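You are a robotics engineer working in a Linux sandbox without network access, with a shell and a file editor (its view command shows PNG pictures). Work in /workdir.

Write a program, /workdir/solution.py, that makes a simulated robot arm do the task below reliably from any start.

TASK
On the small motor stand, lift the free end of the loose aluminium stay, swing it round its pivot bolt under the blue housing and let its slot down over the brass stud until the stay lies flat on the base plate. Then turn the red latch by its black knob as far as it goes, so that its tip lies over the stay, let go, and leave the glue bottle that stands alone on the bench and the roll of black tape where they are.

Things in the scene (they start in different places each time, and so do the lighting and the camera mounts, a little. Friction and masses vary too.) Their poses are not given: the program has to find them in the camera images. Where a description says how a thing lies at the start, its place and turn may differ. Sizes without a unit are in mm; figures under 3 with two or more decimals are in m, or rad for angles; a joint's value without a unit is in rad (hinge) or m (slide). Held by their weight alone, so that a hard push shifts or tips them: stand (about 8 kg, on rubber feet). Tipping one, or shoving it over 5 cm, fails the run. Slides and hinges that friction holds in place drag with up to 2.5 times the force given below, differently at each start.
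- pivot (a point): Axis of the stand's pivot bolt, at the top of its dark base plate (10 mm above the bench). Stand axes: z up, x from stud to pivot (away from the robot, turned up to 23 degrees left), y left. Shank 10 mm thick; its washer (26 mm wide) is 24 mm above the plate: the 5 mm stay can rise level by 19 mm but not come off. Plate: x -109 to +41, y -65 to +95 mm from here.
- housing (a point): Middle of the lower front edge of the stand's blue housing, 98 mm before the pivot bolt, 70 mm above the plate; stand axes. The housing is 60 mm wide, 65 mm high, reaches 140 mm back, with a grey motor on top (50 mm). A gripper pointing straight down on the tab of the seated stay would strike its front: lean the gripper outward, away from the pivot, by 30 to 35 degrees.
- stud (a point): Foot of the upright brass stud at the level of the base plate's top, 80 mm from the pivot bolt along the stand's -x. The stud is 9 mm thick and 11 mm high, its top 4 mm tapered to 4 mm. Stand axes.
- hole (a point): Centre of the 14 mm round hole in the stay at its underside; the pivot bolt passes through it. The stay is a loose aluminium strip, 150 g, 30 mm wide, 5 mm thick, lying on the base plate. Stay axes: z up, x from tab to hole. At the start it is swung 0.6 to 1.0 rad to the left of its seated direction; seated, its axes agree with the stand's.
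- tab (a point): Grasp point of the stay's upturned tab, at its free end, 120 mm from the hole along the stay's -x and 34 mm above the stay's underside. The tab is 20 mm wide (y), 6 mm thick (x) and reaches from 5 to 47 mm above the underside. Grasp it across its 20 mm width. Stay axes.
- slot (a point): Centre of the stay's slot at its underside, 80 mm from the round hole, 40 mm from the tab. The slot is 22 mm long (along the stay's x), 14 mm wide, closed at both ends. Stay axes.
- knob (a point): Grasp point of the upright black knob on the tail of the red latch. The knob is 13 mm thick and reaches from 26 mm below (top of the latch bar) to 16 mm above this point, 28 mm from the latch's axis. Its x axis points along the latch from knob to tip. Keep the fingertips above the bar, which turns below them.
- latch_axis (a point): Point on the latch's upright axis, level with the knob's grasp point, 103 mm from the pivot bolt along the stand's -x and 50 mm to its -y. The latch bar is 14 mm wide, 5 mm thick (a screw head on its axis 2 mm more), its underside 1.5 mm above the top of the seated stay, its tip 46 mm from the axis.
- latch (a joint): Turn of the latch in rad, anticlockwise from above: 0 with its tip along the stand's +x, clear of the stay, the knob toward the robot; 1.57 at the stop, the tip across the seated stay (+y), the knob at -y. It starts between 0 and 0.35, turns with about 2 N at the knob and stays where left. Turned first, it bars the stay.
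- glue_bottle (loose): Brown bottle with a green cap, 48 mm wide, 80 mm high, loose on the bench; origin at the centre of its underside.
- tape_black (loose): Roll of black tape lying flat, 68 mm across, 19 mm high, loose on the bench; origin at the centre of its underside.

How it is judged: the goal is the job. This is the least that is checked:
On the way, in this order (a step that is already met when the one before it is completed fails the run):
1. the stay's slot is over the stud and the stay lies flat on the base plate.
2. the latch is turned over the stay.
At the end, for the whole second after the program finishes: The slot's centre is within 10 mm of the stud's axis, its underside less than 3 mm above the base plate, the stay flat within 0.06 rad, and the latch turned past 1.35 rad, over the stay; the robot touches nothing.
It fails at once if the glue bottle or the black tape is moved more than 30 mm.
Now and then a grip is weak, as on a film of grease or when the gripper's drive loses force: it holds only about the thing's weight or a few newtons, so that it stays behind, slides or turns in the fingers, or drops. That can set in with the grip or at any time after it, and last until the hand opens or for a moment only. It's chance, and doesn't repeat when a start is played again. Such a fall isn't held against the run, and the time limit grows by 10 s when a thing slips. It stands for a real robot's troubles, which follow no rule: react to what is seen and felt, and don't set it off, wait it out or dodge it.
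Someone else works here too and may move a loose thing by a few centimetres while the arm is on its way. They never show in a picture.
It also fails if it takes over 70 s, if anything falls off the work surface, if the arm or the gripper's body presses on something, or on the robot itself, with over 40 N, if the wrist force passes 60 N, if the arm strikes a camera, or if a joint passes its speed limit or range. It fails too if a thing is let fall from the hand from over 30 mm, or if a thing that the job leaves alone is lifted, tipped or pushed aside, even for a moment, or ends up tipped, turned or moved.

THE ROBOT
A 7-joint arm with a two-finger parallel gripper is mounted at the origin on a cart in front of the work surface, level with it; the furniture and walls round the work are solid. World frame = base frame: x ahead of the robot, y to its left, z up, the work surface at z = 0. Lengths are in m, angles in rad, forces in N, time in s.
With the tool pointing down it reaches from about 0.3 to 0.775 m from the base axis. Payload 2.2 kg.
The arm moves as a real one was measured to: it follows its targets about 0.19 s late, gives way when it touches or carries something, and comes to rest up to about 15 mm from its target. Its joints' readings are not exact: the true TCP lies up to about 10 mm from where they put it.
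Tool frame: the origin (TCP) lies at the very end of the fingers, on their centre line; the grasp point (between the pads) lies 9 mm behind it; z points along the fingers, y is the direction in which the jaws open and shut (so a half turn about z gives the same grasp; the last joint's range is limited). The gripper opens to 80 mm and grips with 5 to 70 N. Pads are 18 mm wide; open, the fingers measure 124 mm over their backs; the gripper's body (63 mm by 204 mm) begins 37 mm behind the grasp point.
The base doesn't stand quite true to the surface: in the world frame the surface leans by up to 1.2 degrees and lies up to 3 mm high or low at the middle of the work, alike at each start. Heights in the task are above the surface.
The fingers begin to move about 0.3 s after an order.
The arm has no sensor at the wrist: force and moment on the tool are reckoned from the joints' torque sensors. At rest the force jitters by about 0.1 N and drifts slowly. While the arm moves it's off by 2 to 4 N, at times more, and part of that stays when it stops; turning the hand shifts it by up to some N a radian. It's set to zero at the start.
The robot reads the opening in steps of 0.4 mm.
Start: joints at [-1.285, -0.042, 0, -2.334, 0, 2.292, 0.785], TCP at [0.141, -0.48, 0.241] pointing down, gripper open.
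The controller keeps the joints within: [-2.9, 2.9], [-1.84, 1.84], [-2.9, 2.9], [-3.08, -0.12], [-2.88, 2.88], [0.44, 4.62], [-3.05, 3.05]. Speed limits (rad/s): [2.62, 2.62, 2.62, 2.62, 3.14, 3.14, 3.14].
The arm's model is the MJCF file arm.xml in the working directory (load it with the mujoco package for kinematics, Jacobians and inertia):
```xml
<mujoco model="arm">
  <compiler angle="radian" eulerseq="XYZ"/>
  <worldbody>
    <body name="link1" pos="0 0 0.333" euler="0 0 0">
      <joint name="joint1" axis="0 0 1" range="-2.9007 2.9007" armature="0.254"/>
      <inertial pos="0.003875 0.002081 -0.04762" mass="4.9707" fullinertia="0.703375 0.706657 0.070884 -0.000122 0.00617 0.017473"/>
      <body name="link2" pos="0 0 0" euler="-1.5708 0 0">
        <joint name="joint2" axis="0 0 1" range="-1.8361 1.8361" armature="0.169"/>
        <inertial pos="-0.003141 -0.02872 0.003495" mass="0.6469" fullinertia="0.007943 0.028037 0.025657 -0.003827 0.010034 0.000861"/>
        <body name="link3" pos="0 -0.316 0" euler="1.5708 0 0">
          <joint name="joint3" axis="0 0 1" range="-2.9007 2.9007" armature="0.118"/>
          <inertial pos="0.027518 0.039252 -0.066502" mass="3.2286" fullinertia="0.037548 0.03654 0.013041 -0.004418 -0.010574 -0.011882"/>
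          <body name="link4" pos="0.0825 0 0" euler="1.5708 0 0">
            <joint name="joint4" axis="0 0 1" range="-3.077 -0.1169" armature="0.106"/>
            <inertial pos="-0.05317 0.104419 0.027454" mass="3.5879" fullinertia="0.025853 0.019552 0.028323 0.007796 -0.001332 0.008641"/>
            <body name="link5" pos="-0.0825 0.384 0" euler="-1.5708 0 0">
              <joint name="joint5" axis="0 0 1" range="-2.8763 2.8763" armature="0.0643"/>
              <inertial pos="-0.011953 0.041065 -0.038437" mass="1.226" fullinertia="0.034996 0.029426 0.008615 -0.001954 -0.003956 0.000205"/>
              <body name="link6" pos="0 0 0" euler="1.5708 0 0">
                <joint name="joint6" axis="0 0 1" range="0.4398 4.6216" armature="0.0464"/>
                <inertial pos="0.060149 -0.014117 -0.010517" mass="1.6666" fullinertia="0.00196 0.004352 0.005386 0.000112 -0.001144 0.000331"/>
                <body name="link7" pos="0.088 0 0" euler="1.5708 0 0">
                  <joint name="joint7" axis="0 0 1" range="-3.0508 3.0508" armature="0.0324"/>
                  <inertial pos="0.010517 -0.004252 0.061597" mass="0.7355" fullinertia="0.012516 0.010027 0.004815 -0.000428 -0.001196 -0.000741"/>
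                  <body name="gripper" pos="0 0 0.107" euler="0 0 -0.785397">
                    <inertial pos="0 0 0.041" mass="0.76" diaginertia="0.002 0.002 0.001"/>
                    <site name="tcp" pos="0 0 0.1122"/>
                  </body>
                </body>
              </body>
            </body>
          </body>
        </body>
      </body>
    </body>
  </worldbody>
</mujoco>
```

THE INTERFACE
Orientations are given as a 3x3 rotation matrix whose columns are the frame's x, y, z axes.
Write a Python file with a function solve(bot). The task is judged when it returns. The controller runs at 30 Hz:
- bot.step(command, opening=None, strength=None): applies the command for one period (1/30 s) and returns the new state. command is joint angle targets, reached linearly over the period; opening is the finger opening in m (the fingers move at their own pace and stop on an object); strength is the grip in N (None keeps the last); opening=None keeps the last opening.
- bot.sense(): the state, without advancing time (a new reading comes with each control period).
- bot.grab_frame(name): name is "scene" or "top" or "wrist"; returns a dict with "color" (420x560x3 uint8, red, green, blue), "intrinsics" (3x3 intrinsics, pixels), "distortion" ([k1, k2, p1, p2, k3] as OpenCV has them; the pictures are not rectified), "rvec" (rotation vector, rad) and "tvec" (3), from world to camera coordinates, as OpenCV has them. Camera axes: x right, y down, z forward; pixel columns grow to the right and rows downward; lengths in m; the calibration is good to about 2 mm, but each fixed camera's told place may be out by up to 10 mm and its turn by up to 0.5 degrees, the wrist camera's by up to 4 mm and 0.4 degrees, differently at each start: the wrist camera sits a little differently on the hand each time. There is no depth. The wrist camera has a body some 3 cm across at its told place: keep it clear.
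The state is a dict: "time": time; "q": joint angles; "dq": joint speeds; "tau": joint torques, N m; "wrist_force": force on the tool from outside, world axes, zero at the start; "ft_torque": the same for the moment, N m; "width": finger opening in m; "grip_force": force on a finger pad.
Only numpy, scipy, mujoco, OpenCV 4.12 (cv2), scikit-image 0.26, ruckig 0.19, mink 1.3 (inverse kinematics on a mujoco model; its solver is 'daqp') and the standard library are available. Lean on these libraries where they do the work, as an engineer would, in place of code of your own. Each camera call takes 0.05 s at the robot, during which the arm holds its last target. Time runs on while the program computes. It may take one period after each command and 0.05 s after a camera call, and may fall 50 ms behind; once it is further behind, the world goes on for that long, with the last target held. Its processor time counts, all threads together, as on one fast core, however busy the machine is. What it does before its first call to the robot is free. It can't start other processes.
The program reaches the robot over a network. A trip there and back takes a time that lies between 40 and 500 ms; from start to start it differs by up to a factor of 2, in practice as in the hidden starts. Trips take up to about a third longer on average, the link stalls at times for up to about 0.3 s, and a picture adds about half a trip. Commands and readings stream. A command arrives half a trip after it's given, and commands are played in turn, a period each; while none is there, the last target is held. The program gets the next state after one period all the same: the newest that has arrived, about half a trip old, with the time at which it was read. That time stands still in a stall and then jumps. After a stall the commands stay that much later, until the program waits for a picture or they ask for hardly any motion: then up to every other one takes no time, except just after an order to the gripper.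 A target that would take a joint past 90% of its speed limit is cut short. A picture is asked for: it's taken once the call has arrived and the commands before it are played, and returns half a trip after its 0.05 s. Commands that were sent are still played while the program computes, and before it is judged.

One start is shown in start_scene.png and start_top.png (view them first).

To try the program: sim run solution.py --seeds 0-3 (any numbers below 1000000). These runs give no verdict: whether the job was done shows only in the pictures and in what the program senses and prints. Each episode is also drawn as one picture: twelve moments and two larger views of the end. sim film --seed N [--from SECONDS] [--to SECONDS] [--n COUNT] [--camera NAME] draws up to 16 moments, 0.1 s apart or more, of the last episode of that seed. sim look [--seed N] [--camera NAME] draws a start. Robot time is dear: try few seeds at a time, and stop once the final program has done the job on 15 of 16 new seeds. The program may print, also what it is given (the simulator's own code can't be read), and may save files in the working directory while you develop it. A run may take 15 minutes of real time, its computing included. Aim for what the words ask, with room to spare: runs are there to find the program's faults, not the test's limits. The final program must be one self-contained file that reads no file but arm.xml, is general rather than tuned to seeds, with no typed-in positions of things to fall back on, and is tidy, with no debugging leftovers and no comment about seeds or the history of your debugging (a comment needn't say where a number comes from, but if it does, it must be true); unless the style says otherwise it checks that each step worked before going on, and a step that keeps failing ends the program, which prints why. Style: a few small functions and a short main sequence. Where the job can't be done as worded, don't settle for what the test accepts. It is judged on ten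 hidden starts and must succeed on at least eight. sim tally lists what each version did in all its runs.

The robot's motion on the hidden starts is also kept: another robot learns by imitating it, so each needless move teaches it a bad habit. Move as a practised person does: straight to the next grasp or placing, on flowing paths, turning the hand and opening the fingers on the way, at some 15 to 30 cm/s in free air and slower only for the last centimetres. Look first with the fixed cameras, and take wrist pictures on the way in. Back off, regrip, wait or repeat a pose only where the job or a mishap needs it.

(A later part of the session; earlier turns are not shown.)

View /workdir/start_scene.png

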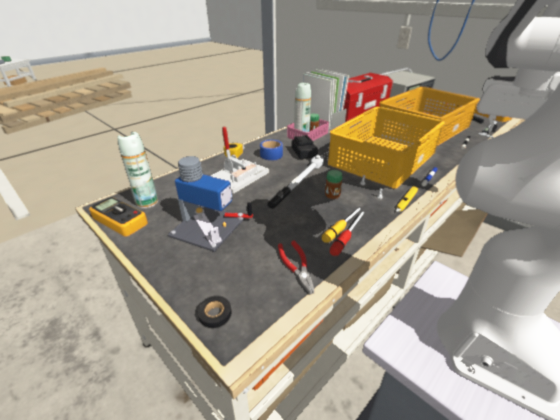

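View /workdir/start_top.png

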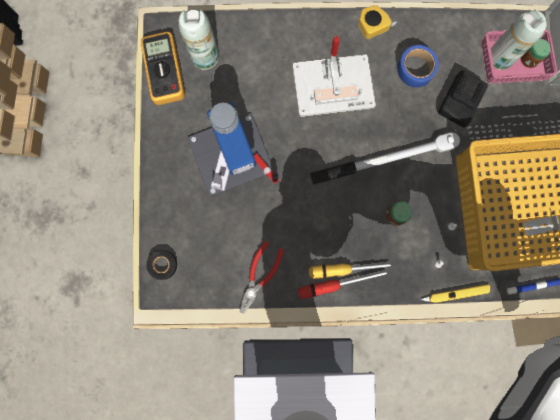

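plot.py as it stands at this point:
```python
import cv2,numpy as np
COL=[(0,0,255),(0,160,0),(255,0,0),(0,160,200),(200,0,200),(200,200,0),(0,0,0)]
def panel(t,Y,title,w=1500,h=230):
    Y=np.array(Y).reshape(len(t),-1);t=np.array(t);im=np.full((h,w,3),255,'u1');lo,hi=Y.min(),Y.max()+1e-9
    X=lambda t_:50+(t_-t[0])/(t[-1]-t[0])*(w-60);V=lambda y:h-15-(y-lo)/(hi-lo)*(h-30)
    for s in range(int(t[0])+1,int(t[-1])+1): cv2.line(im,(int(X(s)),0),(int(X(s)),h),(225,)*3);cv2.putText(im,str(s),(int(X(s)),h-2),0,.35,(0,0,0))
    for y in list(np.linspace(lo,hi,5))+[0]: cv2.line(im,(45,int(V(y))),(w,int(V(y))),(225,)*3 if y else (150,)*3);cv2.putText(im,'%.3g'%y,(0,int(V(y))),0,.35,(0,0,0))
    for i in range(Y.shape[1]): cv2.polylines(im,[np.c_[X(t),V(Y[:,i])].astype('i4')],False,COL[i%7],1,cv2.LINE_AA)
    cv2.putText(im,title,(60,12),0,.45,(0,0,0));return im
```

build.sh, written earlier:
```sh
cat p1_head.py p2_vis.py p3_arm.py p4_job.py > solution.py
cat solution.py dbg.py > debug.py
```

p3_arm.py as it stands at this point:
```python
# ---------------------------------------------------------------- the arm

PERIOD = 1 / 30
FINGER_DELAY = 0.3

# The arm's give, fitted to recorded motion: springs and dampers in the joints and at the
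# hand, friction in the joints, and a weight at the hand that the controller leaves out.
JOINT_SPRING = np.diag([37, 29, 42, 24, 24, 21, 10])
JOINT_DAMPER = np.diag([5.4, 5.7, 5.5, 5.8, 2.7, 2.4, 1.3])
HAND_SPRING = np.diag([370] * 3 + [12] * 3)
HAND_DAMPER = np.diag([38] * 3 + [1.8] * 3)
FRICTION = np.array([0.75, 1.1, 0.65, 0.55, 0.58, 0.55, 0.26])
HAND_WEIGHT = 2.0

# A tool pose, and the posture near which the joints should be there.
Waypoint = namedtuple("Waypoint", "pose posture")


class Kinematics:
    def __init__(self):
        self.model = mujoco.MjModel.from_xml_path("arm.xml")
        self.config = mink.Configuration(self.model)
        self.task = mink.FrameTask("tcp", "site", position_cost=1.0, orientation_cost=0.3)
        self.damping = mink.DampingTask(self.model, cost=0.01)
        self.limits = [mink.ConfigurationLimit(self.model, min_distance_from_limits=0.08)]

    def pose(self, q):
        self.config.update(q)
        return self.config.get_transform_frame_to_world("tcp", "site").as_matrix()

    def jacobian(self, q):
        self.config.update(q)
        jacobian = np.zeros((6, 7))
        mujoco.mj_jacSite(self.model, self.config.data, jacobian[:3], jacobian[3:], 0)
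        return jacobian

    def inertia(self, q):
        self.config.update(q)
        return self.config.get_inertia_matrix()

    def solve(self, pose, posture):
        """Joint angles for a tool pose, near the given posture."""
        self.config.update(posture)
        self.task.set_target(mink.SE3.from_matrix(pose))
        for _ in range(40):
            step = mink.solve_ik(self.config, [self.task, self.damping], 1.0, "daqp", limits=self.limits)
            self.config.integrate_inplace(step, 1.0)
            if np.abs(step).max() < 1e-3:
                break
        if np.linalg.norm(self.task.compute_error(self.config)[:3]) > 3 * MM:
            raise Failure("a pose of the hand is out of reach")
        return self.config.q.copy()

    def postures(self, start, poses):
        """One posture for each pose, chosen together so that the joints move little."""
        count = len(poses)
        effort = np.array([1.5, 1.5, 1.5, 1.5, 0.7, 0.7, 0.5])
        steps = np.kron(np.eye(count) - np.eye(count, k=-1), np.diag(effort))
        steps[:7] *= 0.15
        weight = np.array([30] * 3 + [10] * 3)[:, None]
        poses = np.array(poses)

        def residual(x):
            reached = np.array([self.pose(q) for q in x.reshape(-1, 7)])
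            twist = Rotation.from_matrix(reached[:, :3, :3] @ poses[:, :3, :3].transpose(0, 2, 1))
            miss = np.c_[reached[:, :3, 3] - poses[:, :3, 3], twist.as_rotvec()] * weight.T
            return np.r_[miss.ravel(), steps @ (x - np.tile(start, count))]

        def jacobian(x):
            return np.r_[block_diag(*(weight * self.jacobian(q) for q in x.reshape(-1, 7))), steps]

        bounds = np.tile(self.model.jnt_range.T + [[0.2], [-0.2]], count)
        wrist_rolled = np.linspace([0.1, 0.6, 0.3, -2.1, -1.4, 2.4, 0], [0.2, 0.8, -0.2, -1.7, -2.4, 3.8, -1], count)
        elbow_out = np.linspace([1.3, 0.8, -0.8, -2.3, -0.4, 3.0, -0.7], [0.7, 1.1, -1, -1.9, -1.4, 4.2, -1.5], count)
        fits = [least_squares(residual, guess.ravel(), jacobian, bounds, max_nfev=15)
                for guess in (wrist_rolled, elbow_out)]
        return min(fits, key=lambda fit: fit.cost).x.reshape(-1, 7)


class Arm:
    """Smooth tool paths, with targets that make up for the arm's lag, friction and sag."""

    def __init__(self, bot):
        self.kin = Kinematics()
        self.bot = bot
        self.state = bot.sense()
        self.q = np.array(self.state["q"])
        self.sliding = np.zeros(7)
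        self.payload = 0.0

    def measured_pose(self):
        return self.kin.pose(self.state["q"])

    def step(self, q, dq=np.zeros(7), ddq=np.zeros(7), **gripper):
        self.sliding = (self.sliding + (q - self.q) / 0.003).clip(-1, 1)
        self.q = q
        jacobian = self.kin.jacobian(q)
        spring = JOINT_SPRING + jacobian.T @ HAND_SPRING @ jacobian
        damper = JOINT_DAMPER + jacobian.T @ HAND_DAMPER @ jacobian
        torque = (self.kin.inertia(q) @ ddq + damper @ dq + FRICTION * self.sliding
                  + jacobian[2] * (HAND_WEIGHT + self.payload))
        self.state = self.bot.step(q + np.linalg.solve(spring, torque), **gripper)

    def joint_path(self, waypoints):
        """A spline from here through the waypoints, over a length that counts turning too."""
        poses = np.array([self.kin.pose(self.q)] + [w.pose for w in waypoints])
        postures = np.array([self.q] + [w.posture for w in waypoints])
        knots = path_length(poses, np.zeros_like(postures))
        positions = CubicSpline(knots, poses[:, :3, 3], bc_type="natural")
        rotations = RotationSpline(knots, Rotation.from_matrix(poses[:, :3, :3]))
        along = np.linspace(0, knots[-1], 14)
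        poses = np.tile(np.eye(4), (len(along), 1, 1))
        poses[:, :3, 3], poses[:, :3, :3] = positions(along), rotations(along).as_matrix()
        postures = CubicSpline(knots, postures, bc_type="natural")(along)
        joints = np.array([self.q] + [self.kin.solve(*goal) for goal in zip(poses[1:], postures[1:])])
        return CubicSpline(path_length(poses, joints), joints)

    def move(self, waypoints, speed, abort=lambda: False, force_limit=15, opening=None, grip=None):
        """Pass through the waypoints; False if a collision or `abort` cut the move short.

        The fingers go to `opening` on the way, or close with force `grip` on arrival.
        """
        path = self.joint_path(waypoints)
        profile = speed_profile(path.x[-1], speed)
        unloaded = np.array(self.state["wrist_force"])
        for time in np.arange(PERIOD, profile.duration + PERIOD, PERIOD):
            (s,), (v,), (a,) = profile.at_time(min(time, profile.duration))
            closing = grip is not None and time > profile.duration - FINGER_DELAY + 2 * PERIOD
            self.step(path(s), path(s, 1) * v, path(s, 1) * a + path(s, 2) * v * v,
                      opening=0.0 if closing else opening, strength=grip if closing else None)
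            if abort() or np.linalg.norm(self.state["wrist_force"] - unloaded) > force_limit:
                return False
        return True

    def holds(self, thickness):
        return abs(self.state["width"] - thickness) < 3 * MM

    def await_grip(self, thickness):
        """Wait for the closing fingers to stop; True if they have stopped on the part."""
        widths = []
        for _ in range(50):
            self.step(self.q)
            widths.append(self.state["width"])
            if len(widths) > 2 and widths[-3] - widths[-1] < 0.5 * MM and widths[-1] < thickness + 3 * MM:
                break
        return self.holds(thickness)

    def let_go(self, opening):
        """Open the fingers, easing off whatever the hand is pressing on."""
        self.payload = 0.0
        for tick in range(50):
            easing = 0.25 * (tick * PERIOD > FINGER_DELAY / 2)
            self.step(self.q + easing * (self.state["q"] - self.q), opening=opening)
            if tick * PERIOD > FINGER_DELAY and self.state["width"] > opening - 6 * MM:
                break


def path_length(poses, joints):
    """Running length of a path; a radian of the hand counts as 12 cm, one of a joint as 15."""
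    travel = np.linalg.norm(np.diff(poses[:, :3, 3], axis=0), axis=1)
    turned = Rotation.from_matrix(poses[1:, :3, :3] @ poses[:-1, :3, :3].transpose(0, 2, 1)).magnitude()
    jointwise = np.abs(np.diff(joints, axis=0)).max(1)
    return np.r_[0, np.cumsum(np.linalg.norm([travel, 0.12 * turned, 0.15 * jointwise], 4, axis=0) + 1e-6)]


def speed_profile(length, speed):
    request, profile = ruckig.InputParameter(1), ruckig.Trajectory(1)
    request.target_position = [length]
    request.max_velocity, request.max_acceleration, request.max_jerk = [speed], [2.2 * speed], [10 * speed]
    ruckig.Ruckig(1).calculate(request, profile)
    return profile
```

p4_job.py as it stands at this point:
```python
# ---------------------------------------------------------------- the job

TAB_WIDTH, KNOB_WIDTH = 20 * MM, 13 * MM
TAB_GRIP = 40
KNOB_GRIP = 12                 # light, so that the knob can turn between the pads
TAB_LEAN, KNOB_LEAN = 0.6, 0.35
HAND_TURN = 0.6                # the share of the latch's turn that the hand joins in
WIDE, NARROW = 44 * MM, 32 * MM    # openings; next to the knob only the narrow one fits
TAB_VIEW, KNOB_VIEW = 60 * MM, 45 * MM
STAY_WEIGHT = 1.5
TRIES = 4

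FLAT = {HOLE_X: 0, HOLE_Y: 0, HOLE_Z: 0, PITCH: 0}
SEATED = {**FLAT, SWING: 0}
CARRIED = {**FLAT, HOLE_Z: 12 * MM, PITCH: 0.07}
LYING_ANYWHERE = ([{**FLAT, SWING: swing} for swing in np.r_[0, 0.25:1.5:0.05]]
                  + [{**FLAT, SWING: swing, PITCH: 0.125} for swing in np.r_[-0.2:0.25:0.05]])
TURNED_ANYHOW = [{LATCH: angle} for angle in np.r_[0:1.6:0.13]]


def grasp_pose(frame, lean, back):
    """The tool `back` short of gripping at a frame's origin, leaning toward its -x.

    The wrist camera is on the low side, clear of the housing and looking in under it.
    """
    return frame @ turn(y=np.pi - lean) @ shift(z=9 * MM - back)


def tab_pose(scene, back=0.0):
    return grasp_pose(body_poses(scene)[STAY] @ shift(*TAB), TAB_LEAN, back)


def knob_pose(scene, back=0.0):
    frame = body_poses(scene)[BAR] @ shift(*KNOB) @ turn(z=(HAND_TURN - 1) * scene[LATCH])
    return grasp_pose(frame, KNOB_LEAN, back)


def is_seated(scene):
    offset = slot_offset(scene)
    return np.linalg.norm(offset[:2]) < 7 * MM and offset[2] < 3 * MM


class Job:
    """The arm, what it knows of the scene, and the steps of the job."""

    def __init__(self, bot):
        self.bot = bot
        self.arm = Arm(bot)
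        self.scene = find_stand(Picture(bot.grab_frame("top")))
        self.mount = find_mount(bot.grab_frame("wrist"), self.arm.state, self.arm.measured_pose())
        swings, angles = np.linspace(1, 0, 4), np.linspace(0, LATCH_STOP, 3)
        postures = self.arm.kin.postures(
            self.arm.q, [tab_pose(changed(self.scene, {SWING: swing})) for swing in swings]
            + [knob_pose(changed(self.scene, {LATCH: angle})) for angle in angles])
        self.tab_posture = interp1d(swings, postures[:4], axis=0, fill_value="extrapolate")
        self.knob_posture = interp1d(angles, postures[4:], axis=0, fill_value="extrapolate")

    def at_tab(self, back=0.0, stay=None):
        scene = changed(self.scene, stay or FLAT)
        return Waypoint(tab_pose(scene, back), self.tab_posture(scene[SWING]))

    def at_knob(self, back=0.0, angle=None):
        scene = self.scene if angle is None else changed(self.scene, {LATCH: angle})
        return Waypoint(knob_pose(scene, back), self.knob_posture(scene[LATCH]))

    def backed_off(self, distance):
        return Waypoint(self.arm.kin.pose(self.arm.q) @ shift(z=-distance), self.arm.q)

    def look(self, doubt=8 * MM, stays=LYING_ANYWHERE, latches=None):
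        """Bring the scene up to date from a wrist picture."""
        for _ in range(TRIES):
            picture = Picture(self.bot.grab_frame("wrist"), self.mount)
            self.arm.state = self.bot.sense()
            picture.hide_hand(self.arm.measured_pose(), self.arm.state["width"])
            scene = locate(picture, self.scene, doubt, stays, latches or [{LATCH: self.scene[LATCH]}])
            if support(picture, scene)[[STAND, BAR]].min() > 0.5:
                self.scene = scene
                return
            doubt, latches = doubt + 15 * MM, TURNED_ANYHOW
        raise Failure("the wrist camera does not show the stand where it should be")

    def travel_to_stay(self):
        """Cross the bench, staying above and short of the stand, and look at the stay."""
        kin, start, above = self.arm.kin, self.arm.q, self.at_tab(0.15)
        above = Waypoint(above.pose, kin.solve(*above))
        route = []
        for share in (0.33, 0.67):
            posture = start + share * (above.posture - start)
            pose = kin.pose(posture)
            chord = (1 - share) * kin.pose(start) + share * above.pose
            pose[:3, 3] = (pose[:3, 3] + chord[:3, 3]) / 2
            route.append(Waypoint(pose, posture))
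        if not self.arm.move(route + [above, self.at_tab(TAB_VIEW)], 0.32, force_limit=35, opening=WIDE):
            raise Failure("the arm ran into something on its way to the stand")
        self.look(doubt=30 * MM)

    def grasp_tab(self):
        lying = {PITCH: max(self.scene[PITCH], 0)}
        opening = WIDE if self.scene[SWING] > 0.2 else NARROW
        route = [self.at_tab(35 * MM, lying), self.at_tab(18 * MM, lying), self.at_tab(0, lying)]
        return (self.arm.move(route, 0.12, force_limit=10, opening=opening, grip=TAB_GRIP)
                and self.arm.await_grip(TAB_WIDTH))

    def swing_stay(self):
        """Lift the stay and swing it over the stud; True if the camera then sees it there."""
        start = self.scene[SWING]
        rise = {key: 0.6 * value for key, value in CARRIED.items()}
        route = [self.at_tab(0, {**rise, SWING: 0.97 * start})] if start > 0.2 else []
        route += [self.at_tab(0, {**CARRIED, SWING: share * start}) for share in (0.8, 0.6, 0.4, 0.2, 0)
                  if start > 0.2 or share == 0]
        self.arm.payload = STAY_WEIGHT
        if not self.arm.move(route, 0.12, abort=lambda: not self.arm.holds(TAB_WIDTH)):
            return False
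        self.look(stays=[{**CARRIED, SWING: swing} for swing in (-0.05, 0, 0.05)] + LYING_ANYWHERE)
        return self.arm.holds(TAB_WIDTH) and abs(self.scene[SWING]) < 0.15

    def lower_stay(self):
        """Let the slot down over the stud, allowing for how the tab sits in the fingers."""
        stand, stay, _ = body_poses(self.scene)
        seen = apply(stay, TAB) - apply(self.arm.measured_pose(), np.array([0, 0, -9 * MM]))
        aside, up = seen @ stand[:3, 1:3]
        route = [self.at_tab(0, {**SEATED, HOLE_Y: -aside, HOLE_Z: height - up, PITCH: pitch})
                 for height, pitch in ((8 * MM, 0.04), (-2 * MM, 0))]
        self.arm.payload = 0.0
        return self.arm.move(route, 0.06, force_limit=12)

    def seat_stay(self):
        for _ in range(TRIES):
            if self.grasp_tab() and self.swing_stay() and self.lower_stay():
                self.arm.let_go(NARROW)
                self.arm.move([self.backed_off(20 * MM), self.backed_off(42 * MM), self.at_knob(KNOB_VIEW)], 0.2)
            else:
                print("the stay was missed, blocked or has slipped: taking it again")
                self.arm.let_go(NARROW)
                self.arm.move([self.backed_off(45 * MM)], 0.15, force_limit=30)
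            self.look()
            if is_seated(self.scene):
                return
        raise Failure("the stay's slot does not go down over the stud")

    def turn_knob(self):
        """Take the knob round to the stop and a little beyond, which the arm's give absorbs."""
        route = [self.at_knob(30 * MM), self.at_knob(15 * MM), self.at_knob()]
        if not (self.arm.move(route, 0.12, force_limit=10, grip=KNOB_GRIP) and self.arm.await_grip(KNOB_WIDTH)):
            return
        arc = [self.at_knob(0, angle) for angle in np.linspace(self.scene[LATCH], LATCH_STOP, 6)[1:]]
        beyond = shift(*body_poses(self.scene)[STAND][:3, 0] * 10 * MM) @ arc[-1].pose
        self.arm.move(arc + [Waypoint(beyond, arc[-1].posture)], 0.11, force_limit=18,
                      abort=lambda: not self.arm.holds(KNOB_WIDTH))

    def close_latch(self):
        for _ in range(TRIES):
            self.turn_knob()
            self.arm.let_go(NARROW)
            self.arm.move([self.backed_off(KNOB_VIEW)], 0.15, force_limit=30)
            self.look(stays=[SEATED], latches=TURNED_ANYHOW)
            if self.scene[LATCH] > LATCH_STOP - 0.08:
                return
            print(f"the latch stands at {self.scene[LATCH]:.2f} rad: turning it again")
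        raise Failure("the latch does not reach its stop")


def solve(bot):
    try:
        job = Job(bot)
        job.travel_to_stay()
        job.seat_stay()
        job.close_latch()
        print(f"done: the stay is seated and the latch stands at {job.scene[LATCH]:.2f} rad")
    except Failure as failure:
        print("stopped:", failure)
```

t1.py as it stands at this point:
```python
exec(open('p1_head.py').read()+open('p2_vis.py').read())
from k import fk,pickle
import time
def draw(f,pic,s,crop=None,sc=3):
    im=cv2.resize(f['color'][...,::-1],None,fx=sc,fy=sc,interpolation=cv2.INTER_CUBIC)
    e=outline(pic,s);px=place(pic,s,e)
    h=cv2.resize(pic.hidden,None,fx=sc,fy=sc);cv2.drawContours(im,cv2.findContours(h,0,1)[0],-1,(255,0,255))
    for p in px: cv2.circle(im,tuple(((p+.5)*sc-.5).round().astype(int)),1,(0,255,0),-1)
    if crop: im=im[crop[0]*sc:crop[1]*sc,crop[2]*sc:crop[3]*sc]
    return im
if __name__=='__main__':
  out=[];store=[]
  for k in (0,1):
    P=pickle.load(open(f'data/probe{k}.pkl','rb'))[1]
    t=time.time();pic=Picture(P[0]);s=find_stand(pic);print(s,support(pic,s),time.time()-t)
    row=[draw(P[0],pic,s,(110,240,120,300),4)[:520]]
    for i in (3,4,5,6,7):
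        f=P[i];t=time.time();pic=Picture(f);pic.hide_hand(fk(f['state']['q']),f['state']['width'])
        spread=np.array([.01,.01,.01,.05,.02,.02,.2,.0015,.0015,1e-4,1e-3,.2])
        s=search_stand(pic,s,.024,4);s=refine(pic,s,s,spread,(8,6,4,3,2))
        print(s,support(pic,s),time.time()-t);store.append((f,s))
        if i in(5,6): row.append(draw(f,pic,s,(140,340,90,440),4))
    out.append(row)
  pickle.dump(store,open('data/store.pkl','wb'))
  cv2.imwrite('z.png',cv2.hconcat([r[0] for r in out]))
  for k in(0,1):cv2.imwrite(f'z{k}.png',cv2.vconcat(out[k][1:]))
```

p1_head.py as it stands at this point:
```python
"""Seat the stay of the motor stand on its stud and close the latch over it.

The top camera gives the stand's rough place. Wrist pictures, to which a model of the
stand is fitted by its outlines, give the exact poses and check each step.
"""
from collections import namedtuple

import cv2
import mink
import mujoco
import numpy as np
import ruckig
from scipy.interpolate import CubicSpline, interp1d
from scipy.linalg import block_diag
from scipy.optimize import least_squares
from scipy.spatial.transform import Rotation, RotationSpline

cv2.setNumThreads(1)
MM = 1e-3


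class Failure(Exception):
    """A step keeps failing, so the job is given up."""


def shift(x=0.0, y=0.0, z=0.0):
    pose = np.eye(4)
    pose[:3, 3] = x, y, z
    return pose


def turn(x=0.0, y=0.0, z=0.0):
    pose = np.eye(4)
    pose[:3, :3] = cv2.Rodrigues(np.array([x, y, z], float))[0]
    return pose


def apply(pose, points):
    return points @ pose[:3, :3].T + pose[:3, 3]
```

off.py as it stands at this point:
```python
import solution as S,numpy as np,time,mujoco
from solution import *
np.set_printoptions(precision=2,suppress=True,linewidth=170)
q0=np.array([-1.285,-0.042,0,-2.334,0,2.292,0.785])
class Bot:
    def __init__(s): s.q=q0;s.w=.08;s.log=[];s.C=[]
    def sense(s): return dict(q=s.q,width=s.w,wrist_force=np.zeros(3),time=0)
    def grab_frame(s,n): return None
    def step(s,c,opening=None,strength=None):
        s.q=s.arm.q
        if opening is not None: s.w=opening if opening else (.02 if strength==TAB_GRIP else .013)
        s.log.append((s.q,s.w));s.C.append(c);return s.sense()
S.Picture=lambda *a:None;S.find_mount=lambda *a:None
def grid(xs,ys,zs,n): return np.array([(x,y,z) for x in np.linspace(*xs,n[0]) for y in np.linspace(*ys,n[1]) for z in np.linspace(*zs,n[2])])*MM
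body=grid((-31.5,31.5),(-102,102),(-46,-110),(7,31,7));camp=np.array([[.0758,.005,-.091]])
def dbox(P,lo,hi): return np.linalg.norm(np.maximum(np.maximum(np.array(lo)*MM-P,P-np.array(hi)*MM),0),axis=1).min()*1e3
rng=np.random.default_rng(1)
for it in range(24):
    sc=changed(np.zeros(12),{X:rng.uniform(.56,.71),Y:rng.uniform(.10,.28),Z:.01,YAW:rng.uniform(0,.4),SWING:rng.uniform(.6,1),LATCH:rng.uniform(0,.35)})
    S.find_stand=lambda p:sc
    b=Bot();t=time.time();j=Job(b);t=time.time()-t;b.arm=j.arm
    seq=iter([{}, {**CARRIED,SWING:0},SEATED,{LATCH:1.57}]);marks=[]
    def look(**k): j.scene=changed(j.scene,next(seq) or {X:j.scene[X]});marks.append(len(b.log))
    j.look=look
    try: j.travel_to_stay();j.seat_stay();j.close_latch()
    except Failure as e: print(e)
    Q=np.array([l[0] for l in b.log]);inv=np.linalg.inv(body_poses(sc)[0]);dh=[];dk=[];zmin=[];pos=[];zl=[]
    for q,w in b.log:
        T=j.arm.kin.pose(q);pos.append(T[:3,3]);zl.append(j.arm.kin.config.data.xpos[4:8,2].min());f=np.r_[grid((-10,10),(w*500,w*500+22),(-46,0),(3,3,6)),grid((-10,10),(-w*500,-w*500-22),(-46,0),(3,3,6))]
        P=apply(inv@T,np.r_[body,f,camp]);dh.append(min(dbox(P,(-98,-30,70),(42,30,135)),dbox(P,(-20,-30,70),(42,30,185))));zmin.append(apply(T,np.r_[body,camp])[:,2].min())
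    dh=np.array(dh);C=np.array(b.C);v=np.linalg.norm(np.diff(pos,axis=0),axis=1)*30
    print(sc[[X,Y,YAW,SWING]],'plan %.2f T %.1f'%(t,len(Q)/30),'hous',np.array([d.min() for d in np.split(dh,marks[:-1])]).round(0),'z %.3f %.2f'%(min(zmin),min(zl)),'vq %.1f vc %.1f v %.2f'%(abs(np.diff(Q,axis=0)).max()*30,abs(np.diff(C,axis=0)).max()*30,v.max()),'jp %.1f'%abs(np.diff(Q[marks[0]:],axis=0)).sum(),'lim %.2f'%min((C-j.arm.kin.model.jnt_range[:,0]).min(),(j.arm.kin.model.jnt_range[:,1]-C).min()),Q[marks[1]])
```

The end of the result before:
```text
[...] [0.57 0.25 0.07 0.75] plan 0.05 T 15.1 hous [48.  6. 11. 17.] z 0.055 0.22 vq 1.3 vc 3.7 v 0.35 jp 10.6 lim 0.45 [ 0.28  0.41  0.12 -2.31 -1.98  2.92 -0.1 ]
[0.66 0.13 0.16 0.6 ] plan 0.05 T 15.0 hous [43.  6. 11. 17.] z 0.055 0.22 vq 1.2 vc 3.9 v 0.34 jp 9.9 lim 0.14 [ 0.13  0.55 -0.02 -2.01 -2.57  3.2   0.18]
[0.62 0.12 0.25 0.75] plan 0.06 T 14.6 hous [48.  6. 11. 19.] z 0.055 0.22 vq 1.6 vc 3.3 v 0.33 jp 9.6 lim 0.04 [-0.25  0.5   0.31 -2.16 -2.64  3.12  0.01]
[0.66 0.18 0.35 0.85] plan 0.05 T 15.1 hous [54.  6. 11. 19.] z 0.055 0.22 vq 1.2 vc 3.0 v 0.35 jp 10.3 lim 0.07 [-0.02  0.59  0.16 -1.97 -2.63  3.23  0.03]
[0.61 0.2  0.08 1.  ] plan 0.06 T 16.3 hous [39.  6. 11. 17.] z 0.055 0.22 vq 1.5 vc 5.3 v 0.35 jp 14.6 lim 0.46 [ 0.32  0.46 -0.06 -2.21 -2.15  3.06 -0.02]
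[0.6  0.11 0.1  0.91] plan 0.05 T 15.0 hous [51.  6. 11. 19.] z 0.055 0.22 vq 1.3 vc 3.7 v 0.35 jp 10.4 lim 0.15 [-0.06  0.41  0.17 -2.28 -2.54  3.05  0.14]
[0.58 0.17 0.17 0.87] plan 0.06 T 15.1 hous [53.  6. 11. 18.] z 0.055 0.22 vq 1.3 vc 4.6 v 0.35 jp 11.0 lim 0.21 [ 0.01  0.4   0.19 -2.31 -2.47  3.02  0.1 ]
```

```bash
cd /workdir; python - <<'E'
s=open('p3_arm.py').read()
s=s.replace("(self.sliding + (q - self.q) / 0.003).clip(-1, 1)","(self.sliding + ((q - self.q) / 0.003).clip(-0.5, 0.5)).clip(-1, 1)")
open('p3_arm.py','w').write(s)
s=open('p4_job.py').read()
s=s.replace("HOLE_Z: 12 * MM, PITCH: 0.07","HOLE_Z: 13.5 * MM, PITCH: 0.05").replace("0.6, 0.35","0.61, 0.35")
s=s.replace("shift(*TAB), TAB_LEAN","shift(*TAB) @ shift(x=-2 * MM), TAB_LEAN")
open('p4_job.py','w').write(s)
E
sh build.sh; cat >> off.py <<'E'
    if it==21:
        from plot import *
        t=np.arange(len(Q))/30
        cv2.imwrite('z.png',cv2.vconcat([panel(t,Q,'q'),panel(t[1:],np.diff(Q,axis=0)*30,'dq'),panel(t[1:],np.diff(C,axis=0)*30,'dc'),panel(t,C-Q,'c-q'),panel(t[1:],v,'v')]))
E
OMP_NUM_THREADS=1 python off.py | tail -6
```

View /workdir/z.png

```text
[0.66 0.13 0.16 0.6 ] plan 0.11 T 14.9 hous [45. 11. 15. 17.] z 0.054 0.21 vq 1.2 vc 4.1 v 0.34 jp 9.4 lim 0.11 [ 0.08  0.54  0.04 -2.04 -2.65  3.15  0.24]
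[0.62 0.12 0.25 0.75] plan 0.05 T 14.5 hous [51. 11. 15. 19.] z 0.054 0.21 vq 1.7 vc 3.5 v 0.33 jp 9.4 lim 0.04 [-0.33  0.5   0.39 -2.19 -2.7   3.07  0.04]
[0.66 0.18 0.35 0.85] plan 0.05 T 14.9 hous [57. 11. 15. 19.] z 0.054 0.21 vq 1.2 vc 3.1 v 0.35 jp 9.8 lim 0.06 [-0.1   0.58  0.25 -2.01 -2.67  3.17  0.04]
[0.61 0.2  0.08 1.  ] plan 0.05 T 16.2 hous [39. 11. 15. 17.] z 0.054 0.21 vq 1.5 vc 4.0 v 0.35 jp 14.2 lim 0.44 [ 0.3   0.45 -0.02 -2.22 -2.25  3.01  0.07]
[0.6  0.11 0.1  0.91] plan 0.05 T 14.9 hous [50. 11. 15. 19.] z 0.054 0.21 vq 1.3 vc 3.8 v 0.35 jp 10.2 lim 0.13 [-0.09  0.41  0.2  -2.3  -2.62  3.01  0.22]
[0.58 0.17 0.17 0.87] plan 0.05 T 15.0 hous [53. 11. 15. 18.] z 0.054 0.21 vq 1.3 vc 4.8 v 0.35 jp 10.8 lim 0.19 [-0.01  0.39  0.23 -2.33 -2.55  2.98  0.18]
```

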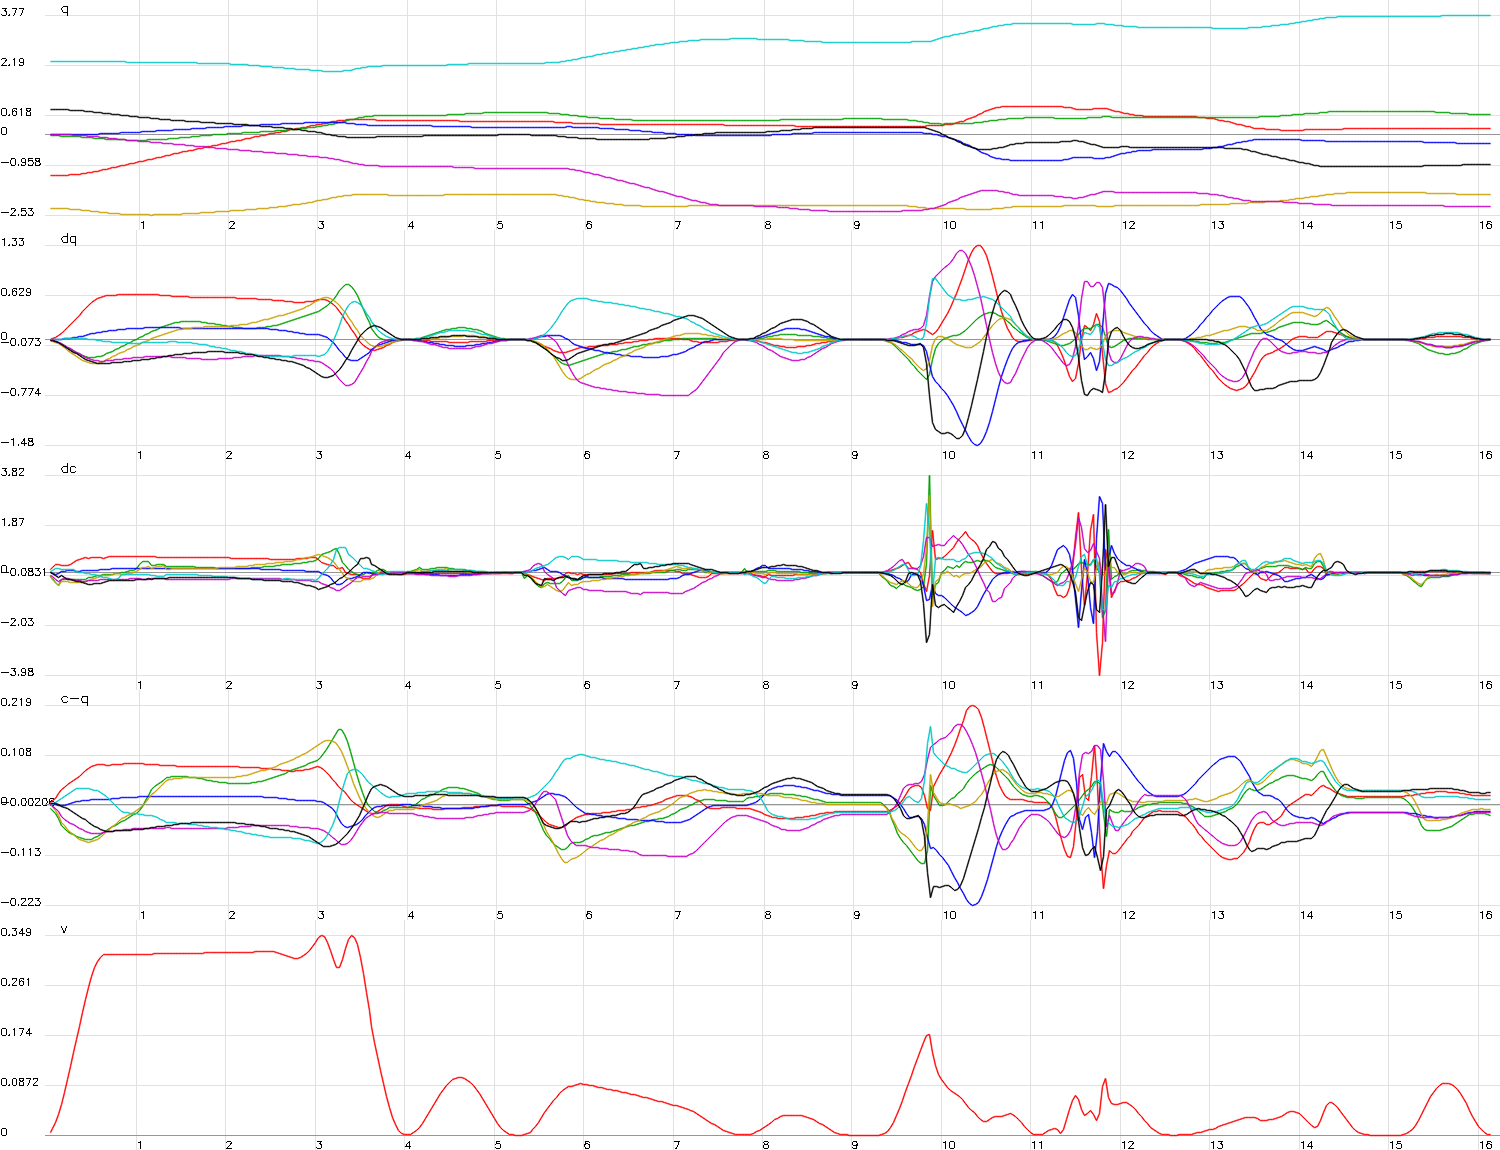

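```bash
cd /workdir; python - <<'E'
s=open('p3_arm.py').read()
a=s.index('# A tool pose, and');b=s.index('class Arm:')
s=s[:a]+'''EFFORT = np.array([1.5, 1.5, 1.5, 1.5, 0.7, 0.7, 0.5])    # cost of moving each joint

# First guesses for the postures at the job's start and end: forearm rolled, or elbow out.
POSTURE_GUESSES = [([0.1, 0.6, 0.3, -2.1, -1.4, 2.4, 0.0], [0.2, 0.8, -0.2, -1.7, -2.4, 3.8, -1.0]),
                   ([1.3, 0.8, -0.8, -2.3, -0.4, 3.0, -0.7], [0.7, 1.1, -1.0, -1.9, -1.4, 4.2, -1.5])]


class Kinematics:
    def __init__(self):
        self.model = mujoco.MjModel.from_xml_path("arm.xml")
        self.data = mujoco.MjData(self.model)

    def pose(self, q):
        self.data.qpos[:] = q
        mujoco.mj_kinematics(self.model, self.data)
        pose = shift(*self.data.site_xpos[0])
        pose[:3, :3] = self.data.site_xmat[0].reshape(3, 3)
        return pose

    def jacobian(self, q):
        self.pose(q)
        mujoco.mj_comPos(self.model, self.data)
        jacobian = np.zeros((6, 7))
        mujoco.mj_jacSite(self.model, self.data, jacobian[:3], jacobian[3:], 0)
        return jacobian

    def inertial_torque(self, q, ddq):
        self.data.qpos[:] = q
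        mujoco.mj_fwdPosition(self.model, self.data)
        torque = np.zeros(7)
        mujoco.mj_mulM(self.model, self.data, torque, ddq)
        return torque

    def follow(self, poses, guess, start, tie=1.0, pull=0.0):
        """Joint angles for a run of tool poses, and the cost of the joints' motion.

        The wrist passes close to its singularity in this job, so the poses are solved
        together, for the least and smoothest motion. The first is tied to `start`, and
        the last is pulled toward its guess.
        """
        poses, joints, count = np.array(poses), np.array(guess), len(poses)
        chain = np.eye(count + 1)
        steps = np.diff(chain, axis=0) * np.r_[tie, np.ones(count - 1)][:, None]
        rows = np.r_[steps, 2 * np.diff(chain[1:], 2, axis=0), pull * chain[-1:]]
        goal = np.outer(np.arange(len(rows)) == len(rows) - 1, pull * joints[-1])
        motion = np.kron(rows[:, 1:], np.diag(EFFORT))
        curvature = motion.T @ motion + 0.02 * np.eye(7 * count)
        weight = np.array([300] * 3 + [60] * 3)
        for _ in range(30):
            reached = np.array([self.pose(q) for q in joints])
            miss = np.c_[reached[:, :3, 3] - poses[:, :3, 3], rotation_between(poses, reached)]
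            reach = block_diag(*(weight[:, None] * self.jacobian(q) for q in joints))
            moved = ((rows @ np.r_[[start], joints] - goal) * EFFORT).ravel()
            excess = (joints - joints.clip(*(self.model.jnt_range + [0.3, -0.3]).T)).ravel()
            step = np.linalg.solve(reach.T @ reach + curvature + np.diag(10.0 * (excess != 0)),
                                   reach.T @ (miss * weight).ravel() + motion.T @ moved + 10 * excess)
            largest = np.abs(step).max()
            if largest < 0.01 and np.abs(miss[:, :3]).max() < 0.3 * MM:
                break
            joints -= step.reshape(-1, 7) * min(1, 0.25 / largest)
        if np.abs(miss[:, :3]).max() > 5 * MM or np.abs(excess).max() > 0.25:
            return joints, np.inf
        return joints, moved @ moved


'''+s[b:]
s=s.replace("self.kin.inertia(q) @ ddq","self.kin.inertial_torque(q, ddq)")
a=s.index('    def joint_path');b=s.index('        profile = speed_profile(path')
s=s[:a]+'''    def joint_path(self, route, posture):
        """A joint spline from here through a route of tool poses, ending near `posture`."""
        poses = np.array([self.kin.pose(self.q)] + route)
        knots = path_length(poses, np.zeros((len(poses), 7)))
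        positions = CubicSpline(knots, poses[:, :3, 3], bc_type="natural")
        rotations = RotationSpline(knots, Rotation.from_matrix(poses[:, :3, :3]))
        along = np.linspace(0, knots[-1], 12)
        poses = np.tile(np.eye(4), (len(along), 1, 1))
        poses[:, :3, 3], poses[:, :3, :3] = positions(along), rotations(along).as_matrix()
        guess = np.linspace(self.q, self.q if posture is None else posture, len(along))
        joints, cost = self.kin.follow(poses[1:], guess[1:], self.q, pull=0 if posture is None else knots[-1] + 0.15)
        if np.isinf(cost):
            raise Failure("a pose of the hand is out of reach")
        joints = np.r_[[self.q], joints]
        return CubicSpline(path_length(poses, joints), joints, bc_type="natural")

    def move(self, route, speed, posture=None, abort=lambda: False, force_limit=15, opening=None, grip=None):
        """Pass through a route of tool poses; False if a collision or `abort` cut it short.

        The fingers go to `opening` on the way, or close with force `grip` on arrival.
        """
        path = self.joint_path(route, posture)
'''+s[b:]
s=s.replace('''    turned = Rotation.from_matrix(poses[1:, :3, :3] @ poses[:-1, :3, :3].transpose(0, 2, 1)).magnitude()
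''','''    turned = np.linalg.norm(rotation_between(poses[:-1], poses[1:]), axis=1)
''').replace('''def path_length''','''def rotation_between(first, second):
    return Rotation.from_matrix(second[:, :3, :3] @ first[:, :3, :3].transpose(0, 2, 1)).as_rotvec()


def path_length''')
open('p3_arm.py','w').write(s)

s=open('p1_head.py').read()
s=s.replace("import mink\n","").replace("from scipy.optimize import least_squares\n","").replace(", interp1d","")
open('p1_head.py','w').write(s)

s=open('p4_job.py').read()
a=s.index('        swings, angles =');b=s.index('    def look')
s=s[:a]+'''        self.plan_postures()

    def plan_postures(self):
        """Choose the postures for the whole job at once, so that the arm never has to re-arrange."""
        poses = [self.at_tab(0, {SWING: share * self.scene[SWING]}) for share in (1, 0.67, 0.33, 0)]
        poses += [self.at_knob(0, angle) for angle in np.linspace(self.scene[LATCH], LATCH_STOP, 3)]
        plans = [self.arm.kin.follow(poses, np.linspace(*ends, len(poses)), self.arm.q, tie=0.1)
                 for ends in POSTURE_GUESSES]
        joints, _ = min(plans, key=lambda plan: plan[1])
        self.grasping, self.seating, self.at_open_latch, self.at_closed_latch = joints[[0, 3, 4, 6]]

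    def at_tab(self, back, stay):
        return tab_pose(changed(self.scene, stay), back)

    def at_knob(self, back, angle=None):
        return knob_pose(self.scene if angle is None else changed(self.scene, {LATCH: angle}), back)

    def backed_off(self, distance):
        return self.arm.kin.pose(self.arm.q) @ shift(z=-distance)

'''+s[b:]
a=s.index('        kin, start, above =');b=s.index('            raise Failure("the arm ran')
s=s[:a]+'''        start, above = self.arm.kin.pose(self.arm.q), self.at_tab(0.14, FLAT)
        route = []
        for share in (0.3, 0.6):
            pose = self.arm.kin.pose(self.arm.q + share * (self.grasping - self.arm.q))
            chord = (start + share * (above - start))[:3, 3]
            pose[:3, 3] = np.r_[(pose[:2, 3] + chord[:2]) / 2, chord[2]]
            route.append(pose)
        route += [above, self.at_tab(TAB_VIEW, FLAT)]
        if not self.arm.move(route, 0.3, self.grasping, force_limit=35, opening=WIDE):
'''+s[b:]
s=s.replace("self.arm.move(route, 0.12, abort","self.arm.move(route, 0.14, self.seating, abort")
s=s.replace("[self.backed_off(20 * MM), self.backed_off(42 * MM), self.at_knob(KNOB_VIEW)], 0.2)","[self.backed_off(20 * MM), self.backed_off(42 * MM), self.at_knob(KNOB_VIEW)], 0.2, self.at_open_latch)")
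s=s.replace("@ arc[-1].pose","@ arc[-1]").replace("[Waypoint(beyond, arc[-1].posture)], 0.11,","[beyond], 0.11, self.at_closed_latch,").replace("self.at_knob()]","self.at_knob(0)]")
open('p4_job.py','w').write(s)
E
sh build.sh; sed -i 's/j.arm.kin.config.data/j.arm.kin.data/' off.py; OMP_NUM_THREADS=1 python off.py
```

View /workdir/z.png

```text
[0.64 0.27 0.06 0.98] plan 0.06 T 15.9 hous [54. 11. 15. 17.] z 0.054 0.20 vq 1.4 vc 1.9 v 0.32 jp 11.2 lim 0.25 [ 1.2   0.72 -0.82 -2.27 -0.86  3.41 -0.88]
[0.62 0.25 0.16 0.82] plan 0.05 T 15.4 hous [55. 11. 15. 16.] z 0.054 0.20 vq 1.3 vc 2.6 v 0.31 jp 10.4 lim 0.25 [ 1.23  0.79 -0.94 -2.35 -0.88  3.61 -0.95]
[0.67 0.2  0.13 0.92] plan 0.04 T 15.3 hous [61. 11. 15. 17.] z 0.054 0.20 vq 1.3 vc 2.9 v 0.31 jp 10.4 lim 0.25 [ 1.    0.78 -0.85 -2.24 -0.97  3.6  -0.97]
[0.63 0.12 0.16 0.68] plan 0.03 T 14.6 hous [48. 11. 15. 17.] z 0.054 0.20 vq 1.3 vc 3.1 v 0.30 jp 9.8 lim 0.25 [ 1.09  0.92 -1.06 -2.42 -0.91  3.91 -1.07]
[0.67 0.15 0.19 0.99] plan 0.05 T 15.1 hous [66. 11. 15. 19.] z 0.054 0.21 vq 1.2 vc 3.2 v 0.31 jp 9.5 lim 0.25 [-0.18  0.57  0.28 -2.08 -2.27  3.07 -0.29]
[0.67 0.2  0.11 0.66] plan 0.05 T 15.0 hous [48. 11. 15. 19.] z 0.055 0.21 vq 1.2 vc 2.7 v 0.31 jp 8.7 lim 0.32 [ 0.23  0.55 -0.02 -2.06 -2.11  3.09 -0.15]
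[0.64 0.12 0.25 0.91] plan 0.03 T 14.6 hous [61. 11. 15. 19.] z 0.054 0.19 vq 1.3 vc 3.6 v 0.31 jp 9.7 lim 0.25 [ 0.97  0.9  -1.02 -2.37 -0.96  3.95 -1.17]
[0.7  0.11 0.21 0.78] plan 0.05 T 14.8 hous [53. 11. 15. 16.] z 0.054 0.19 vq 1.3 vc 3.1 v 0.31 jp 10.2 lim 0.25 [ 0.78  0.87 -0.89 -2.15 -1.11  3.81 -1.06]
[0.66 0.25 0.24 0.7 ] plan 0.05 T 15.2 hous [49. 11. 15. 19.] z 0.054 0.21 vq 1.2 vc 2.7 v 0.31 jp 8.9 lim 0.28 [ 0.24  0.57  0.04 -2.04 -2.13  3.1  -0.21]
[0.64 0.19 0.3  0.66] plan 0.05 T 14.5 hous [47. 11. 15. 19.] z 0.054 0.19 vq 1.3 vc 3.8 v 0.30 jp 9.4 lim 0.25 [ 1.09  0.91 -1.01 -2.32 -0.98  3.89 -1.07]
[0.66 0.24 0.08 0.92] plan 0.05 T 15.7 hous [62. 11. 15. 17.] z 0.054 0.20 vq 1.3 vc 2.1 v 0.31 jp 11.0 lim 0.25 [ 1.07  0.74 -0.8  -2.23 -0.93  3.46 -0.9 ]
[0.57 0.25 0.34 0.95] plan 0.03 T 15.1 hous [64. 11. 15. 18.] z 0.054 0.19 vq 1.3 vc 3.5 v 0.31 jp 9.9 lim 0.25 [ 1.33  0.86 -1.04 -2.49 -0.84  3.86 -1.13]
[0.6  0.1  0.26 0.89] plan 0.03 T 14.4 hous [59. 11. 15. 19.] z 0.054 0.19 vq 1.3 vc 3.7 v 0.30 jp 9.9 lim 0.26 [ 1.04  0.97 -1.09 -2.49 -0.91  4.08 -1.23]
[0.6  0.14 0.26 0.92] plan 0.03 T 14.6 hous [62. 11. 15. 19.] z 0.054 0.19 vq 1.3 vc 3.9 v 0.31 jp 9.6 lim 0.25 [ 1.1   0.91 -1.06 -2.49 -0.88  3.99 -1.19]
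[0.58 0.19 0.36 0.77] plan 0.03 T 14.6 hous [52. 11. 15. 18.] z 0.054 0.19 vq 1.3 vc 3.3 v 0.30 jp 10.1 lim 0.26 [ 1.22  0.98 -1.11 -2.49 -0.9   4.06 -1.16]
[0.56 0.22 0.37 0.93] plan 0.03 T 14.8 hous [63. 11. 15. 19.] z 0.054 0.19 vq 1.3 vc 3.9 v 0.31 jp 9.6 lim 0.25 [ 1.3   0.9  -1.07 -2.54 -0.84  3.98 -1.19]
[0.66 0.14 0.31 0.68] plan 0.05 T 14.4 hous [48. 11. 15. 19.] z 0.054 0.19 vq 1.3 vc 3.8 v 0.30 jp 9.8 lim 0.25 [ 0.95  0.94 -1.01 -2.25 -1.04  3.95 -1.1 ]
[0.57 0.25 0.07 0.75] plan 0.05 T 14.8 hous [51. 11. 15. 17.] z 0.054 0.21 vq 1.3 vc 4.1 v 0.31 jp 10.1 lim 0.53 [-0.09  0.45  0.51 -2.35 -2.03  2.76 -0.15]
[0.66 0.13 0.16 0.6 ] plan 0.05 T 14.6 hous [45. 11. 15. 17.] z 0.055 0.20 vq 1.3 vc 3.3 v 0.30 jp 9.6 lim 0.25 [ 0.99  0.88 -0.99 -2.29 -0.99  3.81 -1.02]
[0.62 0.12 0.25 0.75] plan 0.03 T 14.5 hous [51. 11. 15. 19.] z 0.054 0.19 vq 1.3 vc 3.6 v 0.30 jp 9.9 lim 0.25 [ 1.04  0.96 -1.07 -2.41 -0.94  4.02 -1.15]
[0.66 0.18 0.35 0.85] plan 0.05 T 14.7 hous [57. 11. 15. 19.] z 0.054 0.19 vq 1.3 vc 3.9 v 0.31 jp 9.7 lim 0.25 [ 0.95  0.89 -0.95 -2.24 -1.05  3.89 -1.13]
[0.61 0.2  0.08 1.  ] plan 0.05 T 15.3 hous [50. 11. 15. 17.] z 0.054 0.20 vq 1.3 vc 2.9 v 0.31 jp 10.5 lim 0.25 [ 1.26  0.78 -0.99 -2.46 -0.79  3.65 -1.  ]
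[0.6  0.11 0.1  0.91] plan 0.03 T 14.6 hous [58. 11. 15. 19.] z 0.054 0.19 vq 1.3 vc 3.7 v 0.31 jp 9.7 lim 0.25 [ 1.15  0.87 -1.07 -2.55 -0.81  3.89 -1.13]
[0.58 0.17 0.17 0.87] plan 0.03 T 14.8 hous [58. 11. 15. 18.] z 0.054 0.20 vq 1.3 vc 3.4 v 0.31 jp 9.8 lim 0.25 [ 1.28  0.87 -1.08 -2.57 -0.79  3.88 -1.1 ]
```

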